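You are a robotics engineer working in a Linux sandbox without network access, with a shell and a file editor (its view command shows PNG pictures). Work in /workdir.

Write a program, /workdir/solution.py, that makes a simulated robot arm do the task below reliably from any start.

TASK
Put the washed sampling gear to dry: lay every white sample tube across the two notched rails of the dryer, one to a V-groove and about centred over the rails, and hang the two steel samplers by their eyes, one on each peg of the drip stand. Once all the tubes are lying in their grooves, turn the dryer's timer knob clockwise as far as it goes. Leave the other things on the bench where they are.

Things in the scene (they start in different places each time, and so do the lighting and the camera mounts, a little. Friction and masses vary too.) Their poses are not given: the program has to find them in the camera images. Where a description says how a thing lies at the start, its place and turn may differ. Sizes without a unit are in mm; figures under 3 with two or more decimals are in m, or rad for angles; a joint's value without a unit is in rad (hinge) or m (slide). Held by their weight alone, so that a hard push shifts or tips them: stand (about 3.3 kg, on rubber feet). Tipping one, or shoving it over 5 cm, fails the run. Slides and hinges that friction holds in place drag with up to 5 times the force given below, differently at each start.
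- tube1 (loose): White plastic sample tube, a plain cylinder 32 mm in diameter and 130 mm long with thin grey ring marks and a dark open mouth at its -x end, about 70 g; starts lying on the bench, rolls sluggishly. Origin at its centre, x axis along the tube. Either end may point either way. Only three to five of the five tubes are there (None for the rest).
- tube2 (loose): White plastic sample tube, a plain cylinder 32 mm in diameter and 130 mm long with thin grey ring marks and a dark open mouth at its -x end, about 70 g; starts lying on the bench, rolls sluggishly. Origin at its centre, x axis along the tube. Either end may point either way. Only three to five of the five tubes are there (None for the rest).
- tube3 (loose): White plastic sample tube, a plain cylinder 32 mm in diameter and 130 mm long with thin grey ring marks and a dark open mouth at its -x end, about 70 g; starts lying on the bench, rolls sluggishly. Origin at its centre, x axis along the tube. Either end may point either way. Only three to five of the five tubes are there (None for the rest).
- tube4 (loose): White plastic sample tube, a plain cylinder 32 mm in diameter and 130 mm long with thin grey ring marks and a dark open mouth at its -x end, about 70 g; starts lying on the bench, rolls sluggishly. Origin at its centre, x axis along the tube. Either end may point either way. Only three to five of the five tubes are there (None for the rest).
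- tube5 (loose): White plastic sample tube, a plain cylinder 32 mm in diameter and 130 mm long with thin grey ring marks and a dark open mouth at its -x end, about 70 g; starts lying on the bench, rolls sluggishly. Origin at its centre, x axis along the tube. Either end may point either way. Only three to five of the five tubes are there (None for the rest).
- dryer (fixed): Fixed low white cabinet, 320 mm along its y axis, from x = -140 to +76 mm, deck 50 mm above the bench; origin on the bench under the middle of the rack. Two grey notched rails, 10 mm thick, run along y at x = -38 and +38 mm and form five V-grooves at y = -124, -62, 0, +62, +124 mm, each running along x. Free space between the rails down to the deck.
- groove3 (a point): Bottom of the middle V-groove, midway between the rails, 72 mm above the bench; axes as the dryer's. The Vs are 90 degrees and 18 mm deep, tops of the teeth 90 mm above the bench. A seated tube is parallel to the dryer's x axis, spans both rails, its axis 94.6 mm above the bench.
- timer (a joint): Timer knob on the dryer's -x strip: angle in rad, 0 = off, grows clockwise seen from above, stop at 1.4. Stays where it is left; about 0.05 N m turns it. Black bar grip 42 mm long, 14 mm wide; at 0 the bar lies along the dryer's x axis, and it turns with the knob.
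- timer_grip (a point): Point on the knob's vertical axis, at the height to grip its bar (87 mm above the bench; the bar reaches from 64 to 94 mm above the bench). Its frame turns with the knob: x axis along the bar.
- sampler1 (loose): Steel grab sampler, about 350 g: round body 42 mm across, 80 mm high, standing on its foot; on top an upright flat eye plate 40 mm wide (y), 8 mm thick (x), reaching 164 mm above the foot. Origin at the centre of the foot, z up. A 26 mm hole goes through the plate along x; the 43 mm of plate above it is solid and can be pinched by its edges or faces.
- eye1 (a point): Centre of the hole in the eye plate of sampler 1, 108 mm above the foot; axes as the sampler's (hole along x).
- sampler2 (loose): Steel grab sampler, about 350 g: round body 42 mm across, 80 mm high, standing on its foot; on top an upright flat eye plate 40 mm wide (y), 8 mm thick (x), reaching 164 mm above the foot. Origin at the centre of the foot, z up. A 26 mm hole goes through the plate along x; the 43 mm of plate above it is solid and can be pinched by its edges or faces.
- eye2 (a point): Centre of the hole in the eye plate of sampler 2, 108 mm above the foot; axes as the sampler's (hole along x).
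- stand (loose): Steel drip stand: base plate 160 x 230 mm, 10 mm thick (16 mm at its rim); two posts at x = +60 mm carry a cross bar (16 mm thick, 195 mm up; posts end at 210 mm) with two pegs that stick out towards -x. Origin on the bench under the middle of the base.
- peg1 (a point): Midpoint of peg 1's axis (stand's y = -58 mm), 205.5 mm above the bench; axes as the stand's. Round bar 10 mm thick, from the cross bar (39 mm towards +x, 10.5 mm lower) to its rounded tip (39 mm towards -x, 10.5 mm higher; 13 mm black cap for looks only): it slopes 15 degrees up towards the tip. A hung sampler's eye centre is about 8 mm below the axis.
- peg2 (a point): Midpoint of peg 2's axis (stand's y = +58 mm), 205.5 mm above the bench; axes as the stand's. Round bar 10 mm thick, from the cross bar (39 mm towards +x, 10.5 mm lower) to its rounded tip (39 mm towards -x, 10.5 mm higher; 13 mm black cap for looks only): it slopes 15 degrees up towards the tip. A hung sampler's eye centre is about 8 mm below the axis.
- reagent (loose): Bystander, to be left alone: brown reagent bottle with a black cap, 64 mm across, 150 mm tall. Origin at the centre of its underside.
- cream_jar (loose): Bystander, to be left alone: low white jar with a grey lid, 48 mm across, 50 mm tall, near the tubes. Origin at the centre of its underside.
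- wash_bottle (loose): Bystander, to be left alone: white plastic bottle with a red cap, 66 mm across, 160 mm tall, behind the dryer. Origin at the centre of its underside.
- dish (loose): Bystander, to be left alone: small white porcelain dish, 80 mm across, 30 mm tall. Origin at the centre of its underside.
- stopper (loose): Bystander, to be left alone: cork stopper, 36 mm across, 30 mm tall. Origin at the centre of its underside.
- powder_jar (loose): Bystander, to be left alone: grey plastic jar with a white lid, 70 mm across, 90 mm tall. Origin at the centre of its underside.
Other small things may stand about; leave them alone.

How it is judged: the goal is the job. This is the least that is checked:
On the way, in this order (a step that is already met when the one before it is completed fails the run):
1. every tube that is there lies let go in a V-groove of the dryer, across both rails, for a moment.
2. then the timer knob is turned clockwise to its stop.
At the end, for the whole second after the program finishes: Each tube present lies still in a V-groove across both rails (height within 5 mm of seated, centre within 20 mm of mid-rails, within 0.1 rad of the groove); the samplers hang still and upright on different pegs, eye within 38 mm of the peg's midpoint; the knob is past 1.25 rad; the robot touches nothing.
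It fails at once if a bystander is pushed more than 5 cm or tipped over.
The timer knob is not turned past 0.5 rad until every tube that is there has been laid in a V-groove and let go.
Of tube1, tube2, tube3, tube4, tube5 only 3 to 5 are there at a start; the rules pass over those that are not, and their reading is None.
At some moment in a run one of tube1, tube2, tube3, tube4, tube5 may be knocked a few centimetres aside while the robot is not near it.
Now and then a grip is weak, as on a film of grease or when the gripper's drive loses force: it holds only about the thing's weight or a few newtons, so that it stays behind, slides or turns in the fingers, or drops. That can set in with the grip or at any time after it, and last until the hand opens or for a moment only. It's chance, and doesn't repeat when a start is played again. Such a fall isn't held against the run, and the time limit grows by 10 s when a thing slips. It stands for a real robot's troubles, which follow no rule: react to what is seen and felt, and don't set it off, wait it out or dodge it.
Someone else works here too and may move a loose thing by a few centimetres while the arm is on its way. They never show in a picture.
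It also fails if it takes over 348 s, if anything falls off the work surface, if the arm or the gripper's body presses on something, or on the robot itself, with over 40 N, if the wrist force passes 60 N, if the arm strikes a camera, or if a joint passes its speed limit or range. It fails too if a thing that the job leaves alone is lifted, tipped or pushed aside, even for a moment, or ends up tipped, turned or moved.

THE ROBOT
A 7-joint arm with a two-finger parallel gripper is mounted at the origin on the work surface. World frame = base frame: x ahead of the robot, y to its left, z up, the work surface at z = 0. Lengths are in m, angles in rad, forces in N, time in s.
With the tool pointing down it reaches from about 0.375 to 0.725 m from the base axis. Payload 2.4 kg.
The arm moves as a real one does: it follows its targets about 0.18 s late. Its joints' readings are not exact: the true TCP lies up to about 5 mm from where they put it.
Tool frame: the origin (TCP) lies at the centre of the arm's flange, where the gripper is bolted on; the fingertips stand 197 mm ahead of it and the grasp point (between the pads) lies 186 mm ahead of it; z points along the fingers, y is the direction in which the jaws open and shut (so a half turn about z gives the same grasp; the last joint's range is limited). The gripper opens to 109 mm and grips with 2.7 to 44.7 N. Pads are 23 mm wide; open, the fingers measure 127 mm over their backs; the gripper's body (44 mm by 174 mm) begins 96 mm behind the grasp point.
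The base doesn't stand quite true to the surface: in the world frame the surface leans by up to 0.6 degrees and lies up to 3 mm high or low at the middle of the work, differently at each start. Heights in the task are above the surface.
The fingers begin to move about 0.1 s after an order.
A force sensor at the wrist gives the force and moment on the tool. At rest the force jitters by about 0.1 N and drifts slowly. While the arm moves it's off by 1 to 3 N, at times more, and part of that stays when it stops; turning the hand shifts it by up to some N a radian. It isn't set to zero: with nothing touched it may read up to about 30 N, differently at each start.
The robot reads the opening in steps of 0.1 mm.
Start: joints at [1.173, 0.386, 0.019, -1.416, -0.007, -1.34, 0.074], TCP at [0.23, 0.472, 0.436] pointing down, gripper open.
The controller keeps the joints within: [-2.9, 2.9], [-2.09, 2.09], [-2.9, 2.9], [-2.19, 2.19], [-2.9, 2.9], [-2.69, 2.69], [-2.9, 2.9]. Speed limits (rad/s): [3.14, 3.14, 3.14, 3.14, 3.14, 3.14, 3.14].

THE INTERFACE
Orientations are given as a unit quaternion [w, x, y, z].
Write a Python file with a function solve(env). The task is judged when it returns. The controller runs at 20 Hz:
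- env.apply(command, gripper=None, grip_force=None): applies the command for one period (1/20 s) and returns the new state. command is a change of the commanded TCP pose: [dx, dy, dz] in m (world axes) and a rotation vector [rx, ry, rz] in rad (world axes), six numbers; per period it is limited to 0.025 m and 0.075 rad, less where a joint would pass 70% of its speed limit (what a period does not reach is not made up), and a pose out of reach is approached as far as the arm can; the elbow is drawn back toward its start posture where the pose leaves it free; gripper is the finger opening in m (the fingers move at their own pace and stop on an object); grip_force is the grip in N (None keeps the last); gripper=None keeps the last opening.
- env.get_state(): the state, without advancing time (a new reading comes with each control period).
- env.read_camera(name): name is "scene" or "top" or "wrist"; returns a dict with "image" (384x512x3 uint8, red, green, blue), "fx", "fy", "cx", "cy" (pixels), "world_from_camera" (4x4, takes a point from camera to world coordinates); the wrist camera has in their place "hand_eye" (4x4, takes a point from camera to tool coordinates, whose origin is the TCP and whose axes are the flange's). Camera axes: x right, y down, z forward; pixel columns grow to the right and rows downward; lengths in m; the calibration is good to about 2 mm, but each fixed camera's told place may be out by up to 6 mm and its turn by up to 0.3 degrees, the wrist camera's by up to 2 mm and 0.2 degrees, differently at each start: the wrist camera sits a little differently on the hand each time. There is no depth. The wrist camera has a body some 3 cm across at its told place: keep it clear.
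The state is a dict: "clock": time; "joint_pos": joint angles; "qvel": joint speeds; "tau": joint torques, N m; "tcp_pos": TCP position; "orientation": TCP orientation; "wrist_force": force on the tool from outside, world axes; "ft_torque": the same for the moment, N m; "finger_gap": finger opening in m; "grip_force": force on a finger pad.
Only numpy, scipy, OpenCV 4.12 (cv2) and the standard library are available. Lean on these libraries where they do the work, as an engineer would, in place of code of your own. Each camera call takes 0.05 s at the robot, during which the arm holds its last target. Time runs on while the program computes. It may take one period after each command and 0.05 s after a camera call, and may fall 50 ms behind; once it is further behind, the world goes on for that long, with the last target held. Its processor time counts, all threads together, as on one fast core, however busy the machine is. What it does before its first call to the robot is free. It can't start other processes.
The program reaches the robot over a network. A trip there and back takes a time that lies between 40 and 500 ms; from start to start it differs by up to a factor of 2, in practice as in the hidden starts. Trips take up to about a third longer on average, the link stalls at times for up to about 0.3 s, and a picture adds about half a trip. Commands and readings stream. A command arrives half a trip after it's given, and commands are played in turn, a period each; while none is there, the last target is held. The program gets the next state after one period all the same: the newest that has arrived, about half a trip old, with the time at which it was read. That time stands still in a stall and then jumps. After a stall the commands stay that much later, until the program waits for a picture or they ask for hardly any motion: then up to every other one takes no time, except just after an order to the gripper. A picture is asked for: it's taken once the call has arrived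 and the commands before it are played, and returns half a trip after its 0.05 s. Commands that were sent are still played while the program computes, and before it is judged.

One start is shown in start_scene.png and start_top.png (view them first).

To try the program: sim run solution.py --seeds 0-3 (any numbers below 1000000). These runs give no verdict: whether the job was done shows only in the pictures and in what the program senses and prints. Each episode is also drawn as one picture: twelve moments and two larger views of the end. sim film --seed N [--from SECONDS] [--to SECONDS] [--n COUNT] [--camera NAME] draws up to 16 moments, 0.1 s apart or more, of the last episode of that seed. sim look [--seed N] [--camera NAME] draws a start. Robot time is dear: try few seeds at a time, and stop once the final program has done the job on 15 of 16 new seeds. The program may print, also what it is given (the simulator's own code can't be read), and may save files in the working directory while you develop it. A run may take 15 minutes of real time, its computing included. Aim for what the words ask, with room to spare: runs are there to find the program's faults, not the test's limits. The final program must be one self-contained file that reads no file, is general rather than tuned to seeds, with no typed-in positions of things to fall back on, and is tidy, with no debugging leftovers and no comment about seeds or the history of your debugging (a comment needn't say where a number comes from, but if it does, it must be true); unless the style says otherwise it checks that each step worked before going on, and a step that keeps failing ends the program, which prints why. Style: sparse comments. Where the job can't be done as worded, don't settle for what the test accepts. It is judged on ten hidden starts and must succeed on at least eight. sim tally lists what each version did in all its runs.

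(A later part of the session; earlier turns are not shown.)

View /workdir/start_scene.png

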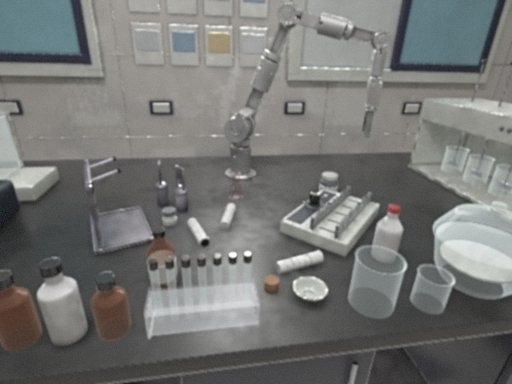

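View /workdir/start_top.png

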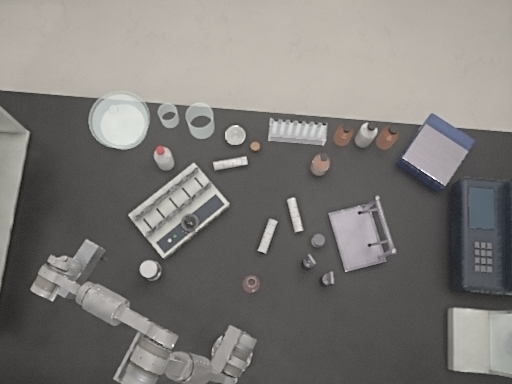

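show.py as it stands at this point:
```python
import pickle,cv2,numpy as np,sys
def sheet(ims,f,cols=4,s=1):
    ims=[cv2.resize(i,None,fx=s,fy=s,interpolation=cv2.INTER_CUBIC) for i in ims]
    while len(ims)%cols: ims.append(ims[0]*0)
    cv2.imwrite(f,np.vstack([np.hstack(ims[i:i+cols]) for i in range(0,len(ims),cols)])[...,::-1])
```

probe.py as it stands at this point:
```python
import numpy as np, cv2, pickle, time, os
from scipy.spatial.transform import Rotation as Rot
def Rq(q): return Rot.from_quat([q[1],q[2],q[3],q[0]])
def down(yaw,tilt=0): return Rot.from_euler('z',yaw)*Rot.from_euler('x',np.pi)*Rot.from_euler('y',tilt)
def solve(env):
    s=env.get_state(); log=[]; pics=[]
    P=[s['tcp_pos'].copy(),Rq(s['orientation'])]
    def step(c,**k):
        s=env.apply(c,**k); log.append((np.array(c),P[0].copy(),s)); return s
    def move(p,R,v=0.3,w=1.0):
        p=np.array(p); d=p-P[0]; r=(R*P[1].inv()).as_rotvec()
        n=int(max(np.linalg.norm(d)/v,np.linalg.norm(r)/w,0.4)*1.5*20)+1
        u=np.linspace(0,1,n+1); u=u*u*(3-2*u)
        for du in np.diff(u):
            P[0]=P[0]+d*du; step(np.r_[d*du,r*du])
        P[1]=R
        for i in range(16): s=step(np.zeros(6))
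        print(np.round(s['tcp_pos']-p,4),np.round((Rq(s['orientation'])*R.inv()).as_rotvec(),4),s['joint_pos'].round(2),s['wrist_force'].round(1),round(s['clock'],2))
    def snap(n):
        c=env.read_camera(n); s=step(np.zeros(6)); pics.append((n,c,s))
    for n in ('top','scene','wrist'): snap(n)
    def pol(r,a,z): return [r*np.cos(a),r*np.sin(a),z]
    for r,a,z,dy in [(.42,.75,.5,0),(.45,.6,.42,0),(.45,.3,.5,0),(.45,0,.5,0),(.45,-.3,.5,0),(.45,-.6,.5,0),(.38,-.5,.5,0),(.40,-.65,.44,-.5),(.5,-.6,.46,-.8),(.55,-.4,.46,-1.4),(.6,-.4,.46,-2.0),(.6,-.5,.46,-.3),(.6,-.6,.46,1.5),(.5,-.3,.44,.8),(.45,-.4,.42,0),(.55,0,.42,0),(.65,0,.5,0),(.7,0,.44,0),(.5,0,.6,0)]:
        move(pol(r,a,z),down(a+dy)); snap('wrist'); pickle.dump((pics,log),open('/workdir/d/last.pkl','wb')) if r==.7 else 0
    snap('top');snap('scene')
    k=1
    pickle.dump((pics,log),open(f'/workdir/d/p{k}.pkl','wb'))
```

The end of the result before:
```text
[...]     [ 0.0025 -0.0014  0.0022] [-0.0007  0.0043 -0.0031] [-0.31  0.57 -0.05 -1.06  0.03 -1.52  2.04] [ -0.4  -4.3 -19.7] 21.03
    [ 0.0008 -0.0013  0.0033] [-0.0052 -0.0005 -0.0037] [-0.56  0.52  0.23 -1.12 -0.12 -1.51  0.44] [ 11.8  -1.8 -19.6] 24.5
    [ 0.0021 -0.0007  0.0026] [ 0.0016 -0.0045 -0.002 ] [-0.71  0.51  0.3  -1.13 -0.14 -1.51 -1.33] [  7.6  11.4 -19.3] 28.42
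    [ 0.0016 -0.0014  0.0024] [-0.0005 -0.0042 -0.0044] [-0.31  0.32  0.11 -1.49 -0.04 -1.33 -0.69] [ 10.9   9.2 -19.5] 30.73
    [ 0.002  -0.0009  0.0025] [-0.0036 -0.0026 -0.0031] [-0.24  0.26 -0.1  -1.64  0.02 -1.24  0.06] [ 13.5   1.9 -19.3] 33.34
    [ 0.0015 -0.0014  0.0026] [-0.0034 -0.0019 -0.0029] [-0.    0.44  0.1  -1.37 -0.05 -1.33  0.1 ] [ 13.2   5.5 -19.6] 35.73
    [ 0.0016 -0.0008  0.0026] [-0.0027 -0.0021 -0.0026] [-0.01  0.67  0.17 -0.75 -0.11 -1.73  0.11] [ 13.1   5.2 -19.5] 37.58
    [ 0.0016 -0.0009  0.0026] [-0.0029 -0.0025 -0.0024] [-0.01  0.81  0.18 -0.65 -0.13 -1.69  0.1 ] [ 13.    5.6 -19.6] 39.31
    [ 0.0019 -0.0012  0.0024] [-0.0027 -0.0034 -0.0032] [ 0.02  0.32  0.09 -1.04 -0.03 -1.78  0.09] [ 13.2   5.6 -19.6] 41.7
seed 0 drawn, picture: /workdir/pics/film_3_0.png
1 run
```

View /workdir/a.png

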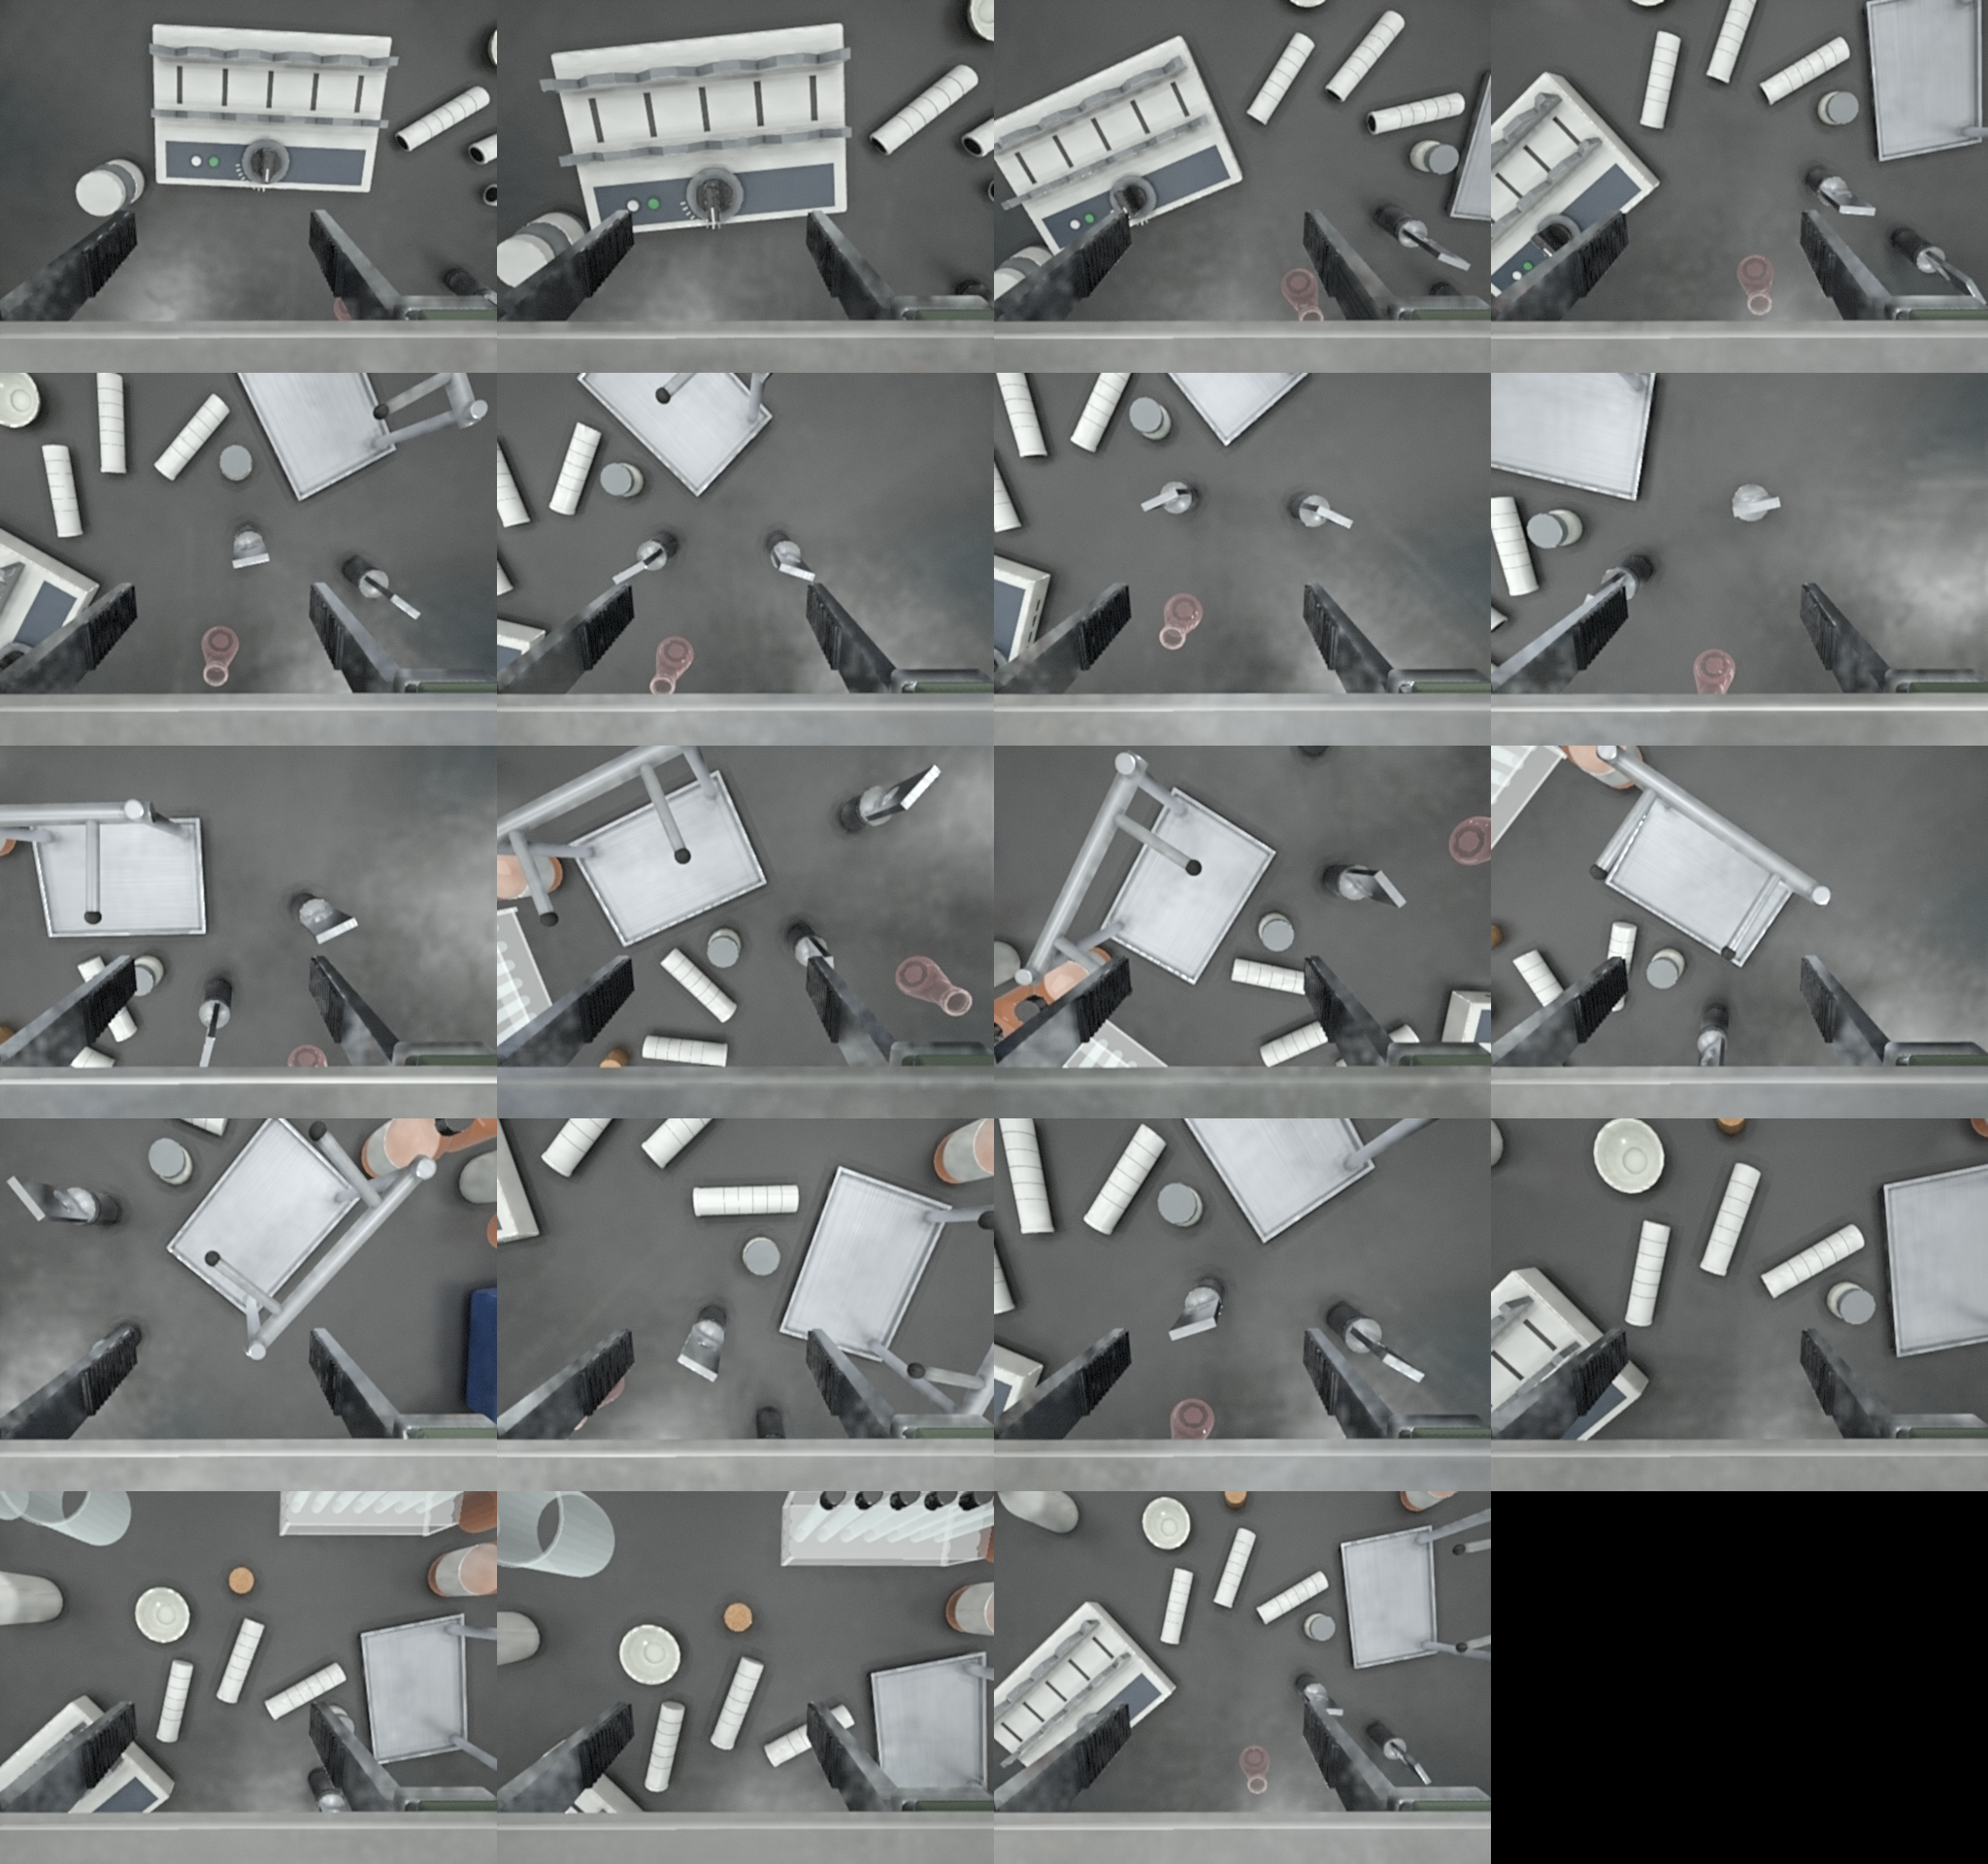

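```bash
cd /workdir; cat > k.py <<'E'
from show import *
from scipy.spatial.transform import Rotation as Rot
from scipy.optimize import least_squares
np.set_printoptions(suppress=True,precision=4,linewidth=200)
p,l=pickle.load(open('d/p1.pkl','rb'))
sheet([p[3+i][1]['image'] for i in (1,9,6,14)],'a.png',2,2)
for i in list(range(0,50,2)):
    c,P,s=l[i]; print(i,round(s['clock'],3),P,s['tcp_pos'],s['wrist_force'],s['ft_torque'])
Q=np.array([s['joint_pos'] for c,P,s in l])[::5]; X=np.array([s['tcp_pos'] for c,P,s in l])[::5]; O=Rot.from_quat(np.array([s['orientation'] for c,P,s in l])[::5][:,[1,2,3,0]])
import itertools
for sg in itertools.product((1,-1),repeat=6):
    R=Rot.identity(len(Q)); Rs=[]
    for j,ax in enumerate('zyzyzyz'):
        R=R*Rot.from_euler(ax,Q[:,j:j+1]*((1,)+sg)[j]); Rs.append(R.as_matrix())
    D=(R.inv()*O); e=(D*D.mean().inv()).magnitude().max()
    if e<0.02:
        print(sg,e,D.mean().as_rotvec())
        A=np.concatenate([np.tile(np.eye(3)[None,:,2:],(len(Q),1,1)),Rs[1][:,:,[0,2]],Rs[2][:,:,[0,1]],Rs[3][:,:,[0,2]],Rs[4][:,:,[0,1]],Rs[5][:,:,[0,2]],Rs[0][:,:,:2]],2).reshape(-1,13)
        x=np.linalg.lstsq(A,X.ravel(),rcond=None)[0]; print(x,np.abs(A@x-X.ravel()).max())
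E
python3 k.py
```

View /workdir/a.png

```text
0 0.2 [0.2278 0.4733 0.4333] [0.2278 0.4733 0.4333] [  5.8296  11.6501 -19.8892] [ 0.2677 -0.3517 -0.123 ]
2 0.717 [0.2278 0.4733 0.4333] [0.2278 0.4733 0.4333] [  6.0713  11.7097 -19.5636] [ 0.2648 -0.3533 -0.1273]
4 0.842 [0.2297 0.469  0.4349] [0.2278 0.4733 0.4333] [  6.1172  11.5991 -19.7618] [ 0.2698 -0.3469 -0.1206]
6 0.933 [0.2348 0.457  0.4392] [0.2278 0.4733 0.4333] [  6.0257  11.733  -19.8752] [ 0.2703 -0.348  -0.1202]
8 1.042 [0.2423 0.4392 0.4455] [0.2279 0.473  0.4335] [  6.1558  12.416  -19.5938] [ 0.3222 -0.3555 -0.1206]
10 1.15 [0.2517 0.4171 0.4534] [0.231  0.4664 0.4365] [  6.3269  12.3697 -20.0397] [ 0.3214 -0.3233 -0.1178]
12 1.242 [0.2622 0.3925 0.4621] [0.2365 0.4548 0.4412] [  5.4012  12.8537 -20.0229] [ 0.2975 -0.3306 -0.1176]
14 1.325 [0.273  0.3671 0.4712] [0.2431 0.4403 0.4469] [  5.4773  12.2211 -20.1877] [ 0.2916 -0.3394 -0.1213]
16 1.442 [0.2834 0.3425 0.48  ] [0.2543 0.4154 0.4563] [  7.0226  10.5876 -20.0347] [ 0.2614 -0.3653 -0.1279]
18 1.55 [0.2928 0.3204 0.4878] [0.2656 0.3894 0.4658] [  7.2258  12.3168 -19.4396] [ 0.2439 -0.3629 -0.1206]
20 1.65 [0.3004 0.3026 0.4942] [0.2763 0.3647 0.4747] [  8.2299  12.1677 -18.5414] [ 0.2316 -0.3873 -0.1288]
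22 1.75 [0.3055 0.2906 0.4984] [0.2864 0.3405 0.4831] [  8.3067  11.9735 -20.0858] [ 0.2217 -0.3868 -0.1268]
24 1.85 [0.3073 0.2863 0.5   ] [0.2964 0.3185 0.4904] [ 10.1251  10.1856 -20.3004] [ 0.1614 -0.4471 -0.1223]
26 1.95 [0.3073 0.2863 0.5   ] [0.3033 0.3017 0.4962] [ 10.3395  10.2727 -19.934 ] [ 0.1554 -0.4026 -0.1192]
28 2.05 [0.3073 0.2863 0.5   ] [0.3068 0.2919 0.4999] [  9.9972  10.1815 -19.5688] [ 0.1398 -0.4155 -0.1283]
30 2.15 [0.3073 0.2863 0.5   ] [0.3079 0.2882 0.5015] [  8.8243  10.8959 -20.1878] [ 0.1827 -0.3888 -0.1291]
32 2.25 [0.3073 0.2863 0.5   ] [0.3087 0.2861 0.5021] [  9.0115  10.641  -19.5647] [ 0.1774 -0.3929 -0.1207]
34 2.35 [0.3073 0.2863 0.5   ] [0.309  0.2854 0.5023] [  8.9301  10.6243 -19.6022] [ 0.1956 -0.3815 -0.1258]
36 2.45 [0.3073 0.2863 0.5   ] [0.309  0.2853 0.5024] [  8.8223  10.945  -19.8768] [ 0.196  -0.3831 -0.127 ]
38 2.533 [0.3073 0.2863 0.5   ] [0.3091 0.2852 0.5024] [  8.5749  10.6998 -19.6407] [ 0.1943 -0.3792 -0.1179]
40 2.65 [0.3073 0.2863 0.5   ] [0.3091 0.2852 0.5025] [  9.2045  10.7539 -19.9072] [ 0.1955 -0.3843 -0.1265]
42 2.992 [0.3084 0.2857 0.4987] [0.3091 0.2851 0.5025] [  8.9528  10.6931 -19.9202] [ 0.1903 -0.3818 -0.1208]
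44 3.092 [0.316  0.2819 0.4892] [0.3091 0.2851 0.5025] [  9.0941  10.8784 -19.8038] [ 0.205  -0.3875 -0.1176]
46 3.183 [0.3285 0.2757 0.4736] [0.3091 0.285  0.5023] [  8.9365  10.4562 -19.8919] [ 0.1787 -0.3712 -0.1252]
48 3.283 [0.343  0.2683 0.4554] [0.3102 0.2849 0.4997] [  7.6018  11.8729 -19.1414] [ 0.3272 -0.2301 -0.1201]
(1, 1, -1, 1, -1, 1) 7.075610159206901e-16 [-0.     -0.      3.1416]
[ 0.2257  0.      0.4676 -0.     -0.0632  0.      0.356   0.     -0.0361 -0.      0.1411 -0.      0.0637] 1.2212453270876722e-15
(-1, 1, 1, 1, 1, 1) 0.018414284130828105 [-0.0118 -0.0078  3.1416]
[ 1.8893 -0.3171 -0.2955  0.0135  0.0937 -0.0439  0.2996  0.1036 -0.2204 -0.6698  1.0583  0.3262  0.0889] 0.04642906267634411
```

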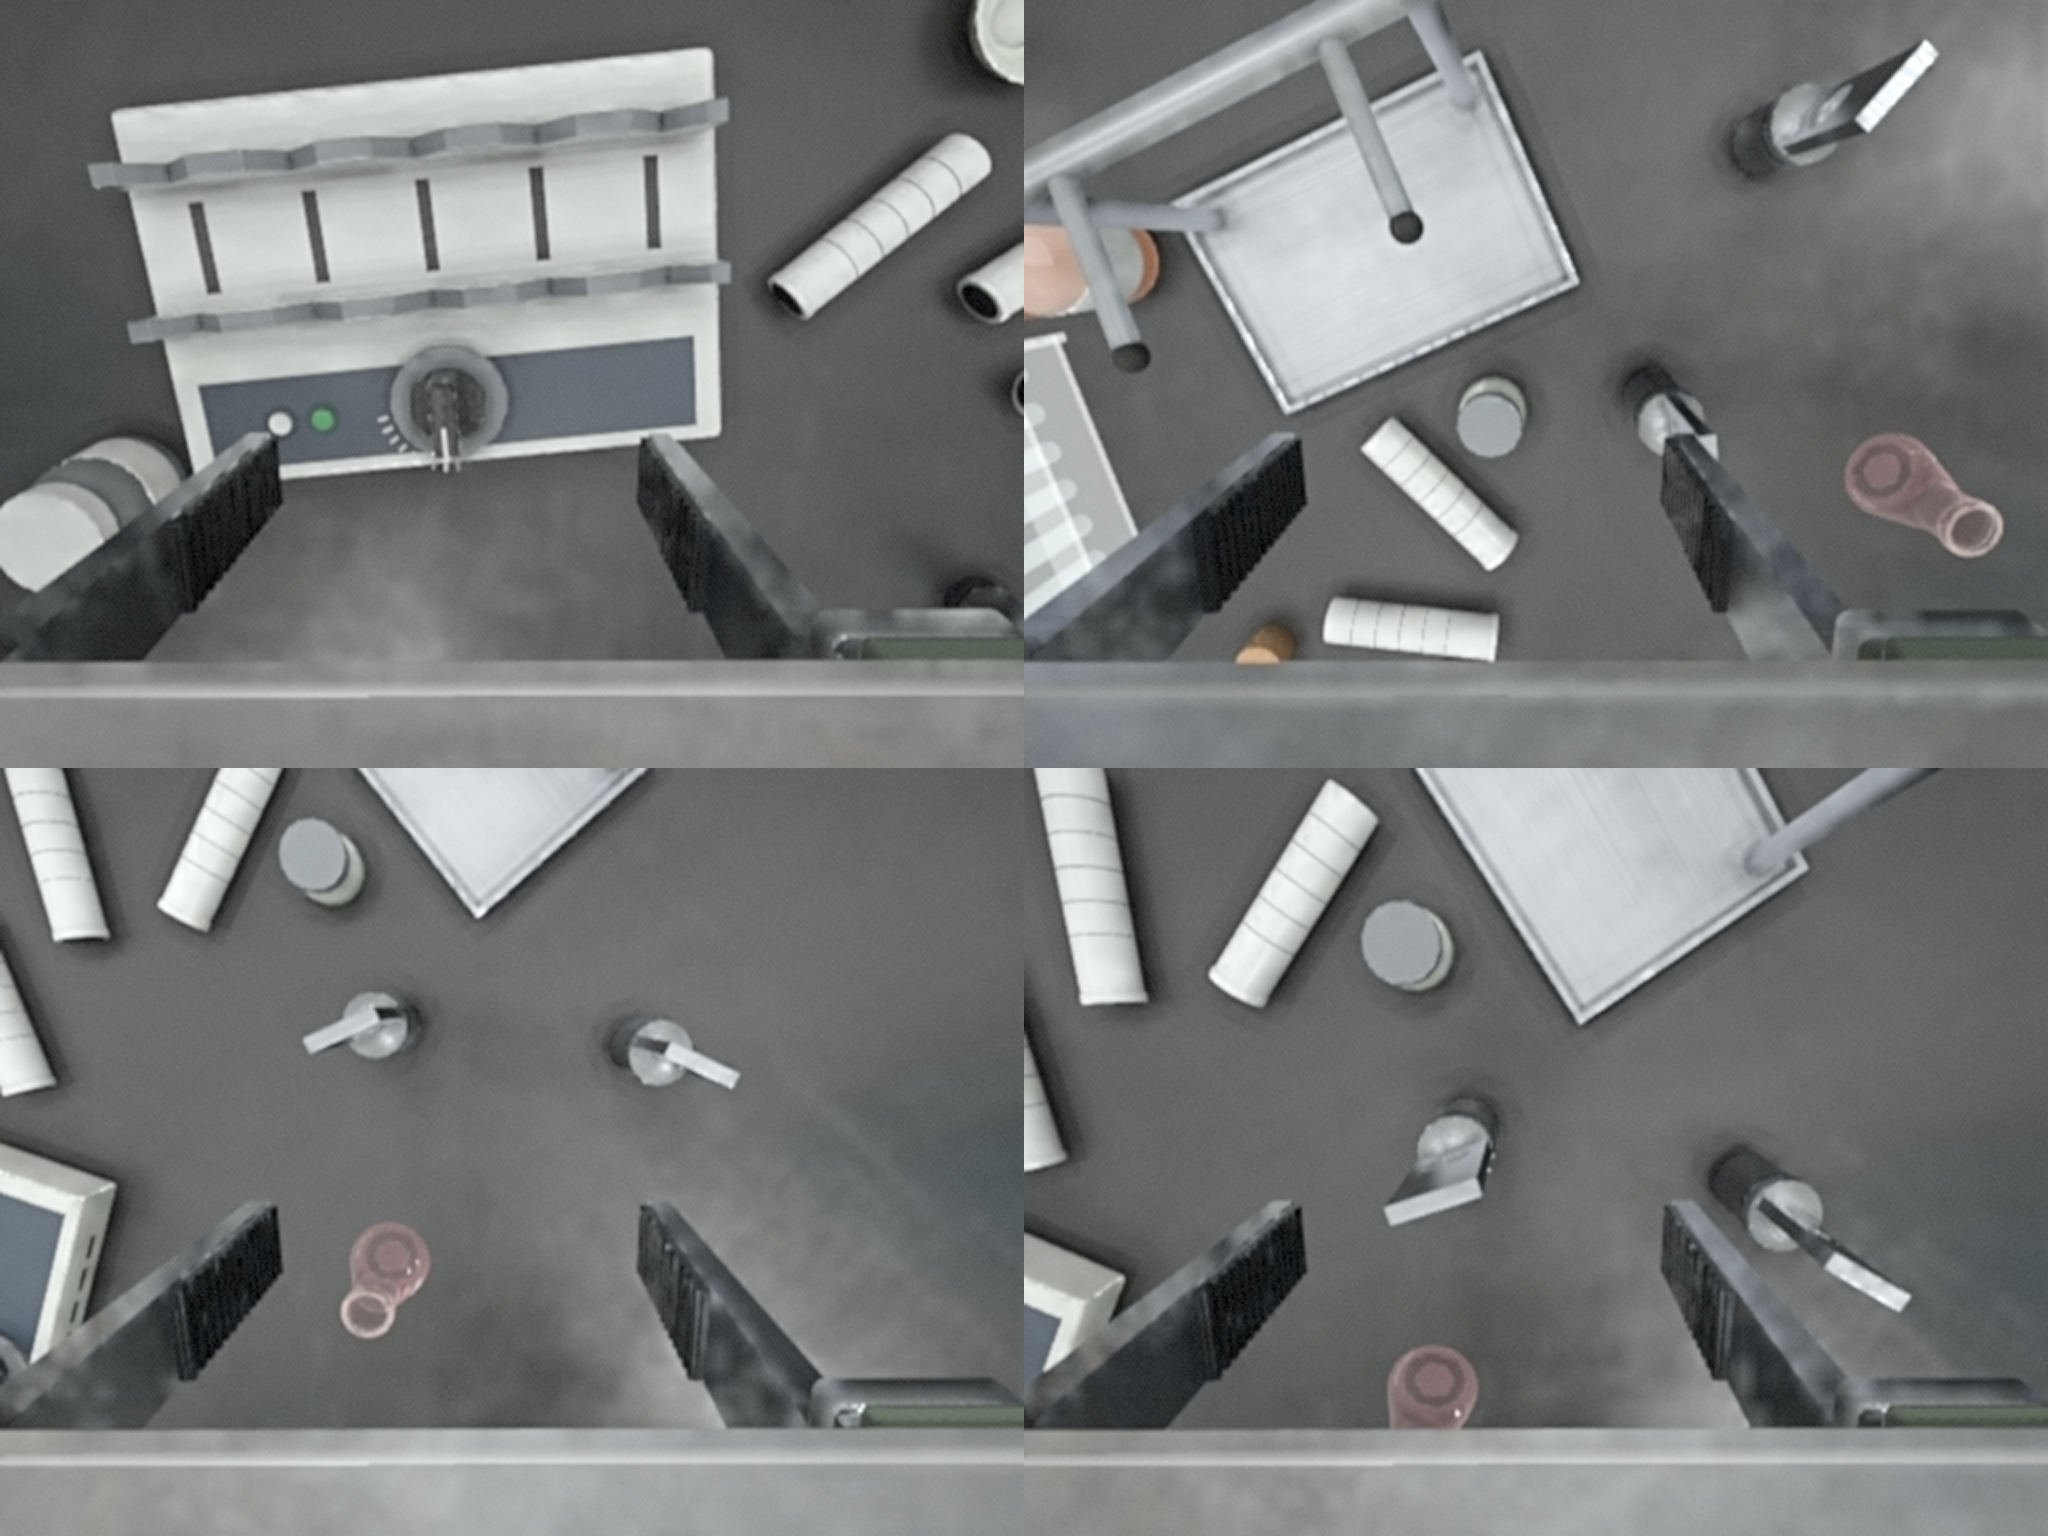

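```bash
cd /workdir; python3 - <<'E'
import re
s=open('probe.py').read()
s=re.sub(r"for r,a,z,dy in \[.*\]:","for r,a,z,dy in [(.46,.7,.46,0),(.52,.1,.54,0),(.42,-.25,.54,0),(.42,-.6,.54,0),(.56,-.55,.50,-1.0)]:",s)
s=s.replace("; pickle.dump((pics,log),open('/workdir/d/last.pkl','wb')) if r==.7 else 0","")
s=s.replace("k=1\n","k=int(abs(pics[0][1]['fx'])*1000)%100000\n").replace("range(16)","range(12)").replace("        print(np.round(s['tcp_pos']-p","        0 and print(np.round(s['tcp_pos']-p").replace("    pickle.dump((pics","    print(k)\n    pickle.dump((pics")
open('probe.py','w').write(s)
E
sim run probe.py --seeds 1-8 | tee o.txt | grep -v peaks | paste -sd' '; for s in $(seq 7 18); do sim look --seed $s --camera top >/dev/null; done;  python3 -c "
import cv2,numpy as np
from show import *
sheet([cv2.imread(f'/workdir/pics/look_{i}.png')[60:340,60:460,::-1] for i in range(7,19)],'b.png',4,1.25)"; ls d
```

View /workdir/b.png

```text
seed 1: ran (12.93 s)   printed:     23456 seed 2: ran (14.08 s, 0.05 s of it while the program computed)   printed:     23456 seed 3: ran (13.92 s)   printed:     23456 seed 4: ran (14.33 s)   printed:     23456 seed 5: ran (14.14 s)   printed:     23456 seed 6: ran (13.96 s)   printed:     23456 seed 7: ran (14.35 s)   printed:     23456 seed 8: ran (13.92 s)   printed:     23456 seed 1 drawn, picture: /workdir/pics/film_11_1.png seed 2 drawn, picture: /workdir/pics/film_11_2.png seed 3 drawn, picture: /workdir/pics/film_11_3.png seed 4 drawn, picture: /workdir/pics/film_11_4.png seed 5 drawn, picture: /workdir/pics/film_11_5.png seed 6 drawn, picture: /workdir/pics/film_11_6.png seed 7 drawn, picture: /workdir/pics/film_11_7.png seed 8 drawn, picture: /workdir/pics/film_11_8.png 8 run
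last.pkl
p0.pkl
p1.pkl
p23456.pkl
```

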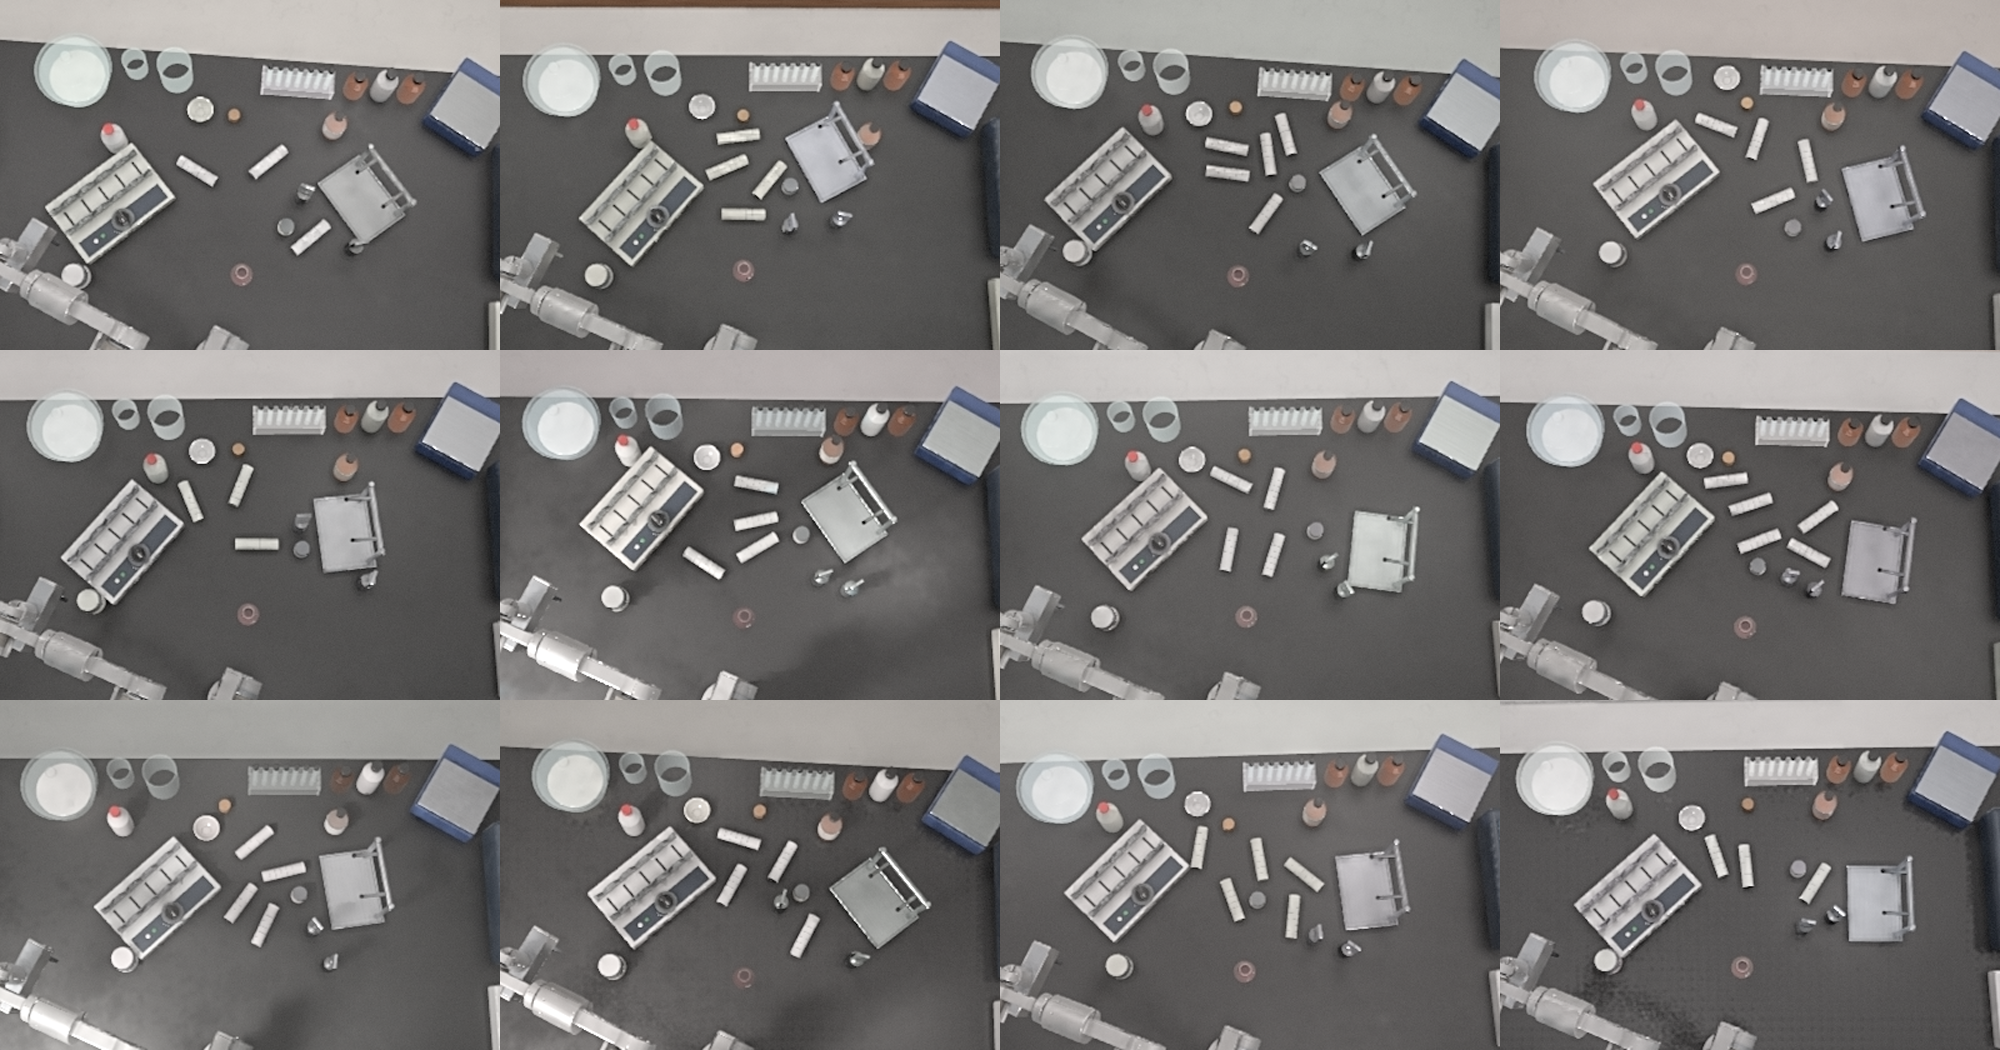

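```bash
cd /workdir; mv d/p23456.pkl d/s8.pkl; sed -i "s/k=int(abs(pics\[0\]\[1\]\['fx'\])\*1000)%100000/k=int(abs(pics[0][1]['world_from_camera'][0,3])*1e7)%100000/" probe.py; for s in 1 4 7 11 12 16; do k=$(sim run probe.py --seeds $s | grep -A1 printed | tail -1 | tr -d ' '); mv d/p$k.pkl d/s$s.pkl; done; ls d;  python3 -c "
from show import *
sheet([c['image'][:330] for k in (1,4,7,11,12,16) for n,c,s in pickle.load(open(f'd/s{k}.pkl','rb'))[0][4:8]],'a.png')"
```

View /workdir/a.png

```text
last.pkl
p0.pkl
p1.pkl
s1.pkl
s11.pkl
s12.pkl
s16.pkl
s4.pkl
s7.pkl
s8.pkl
```

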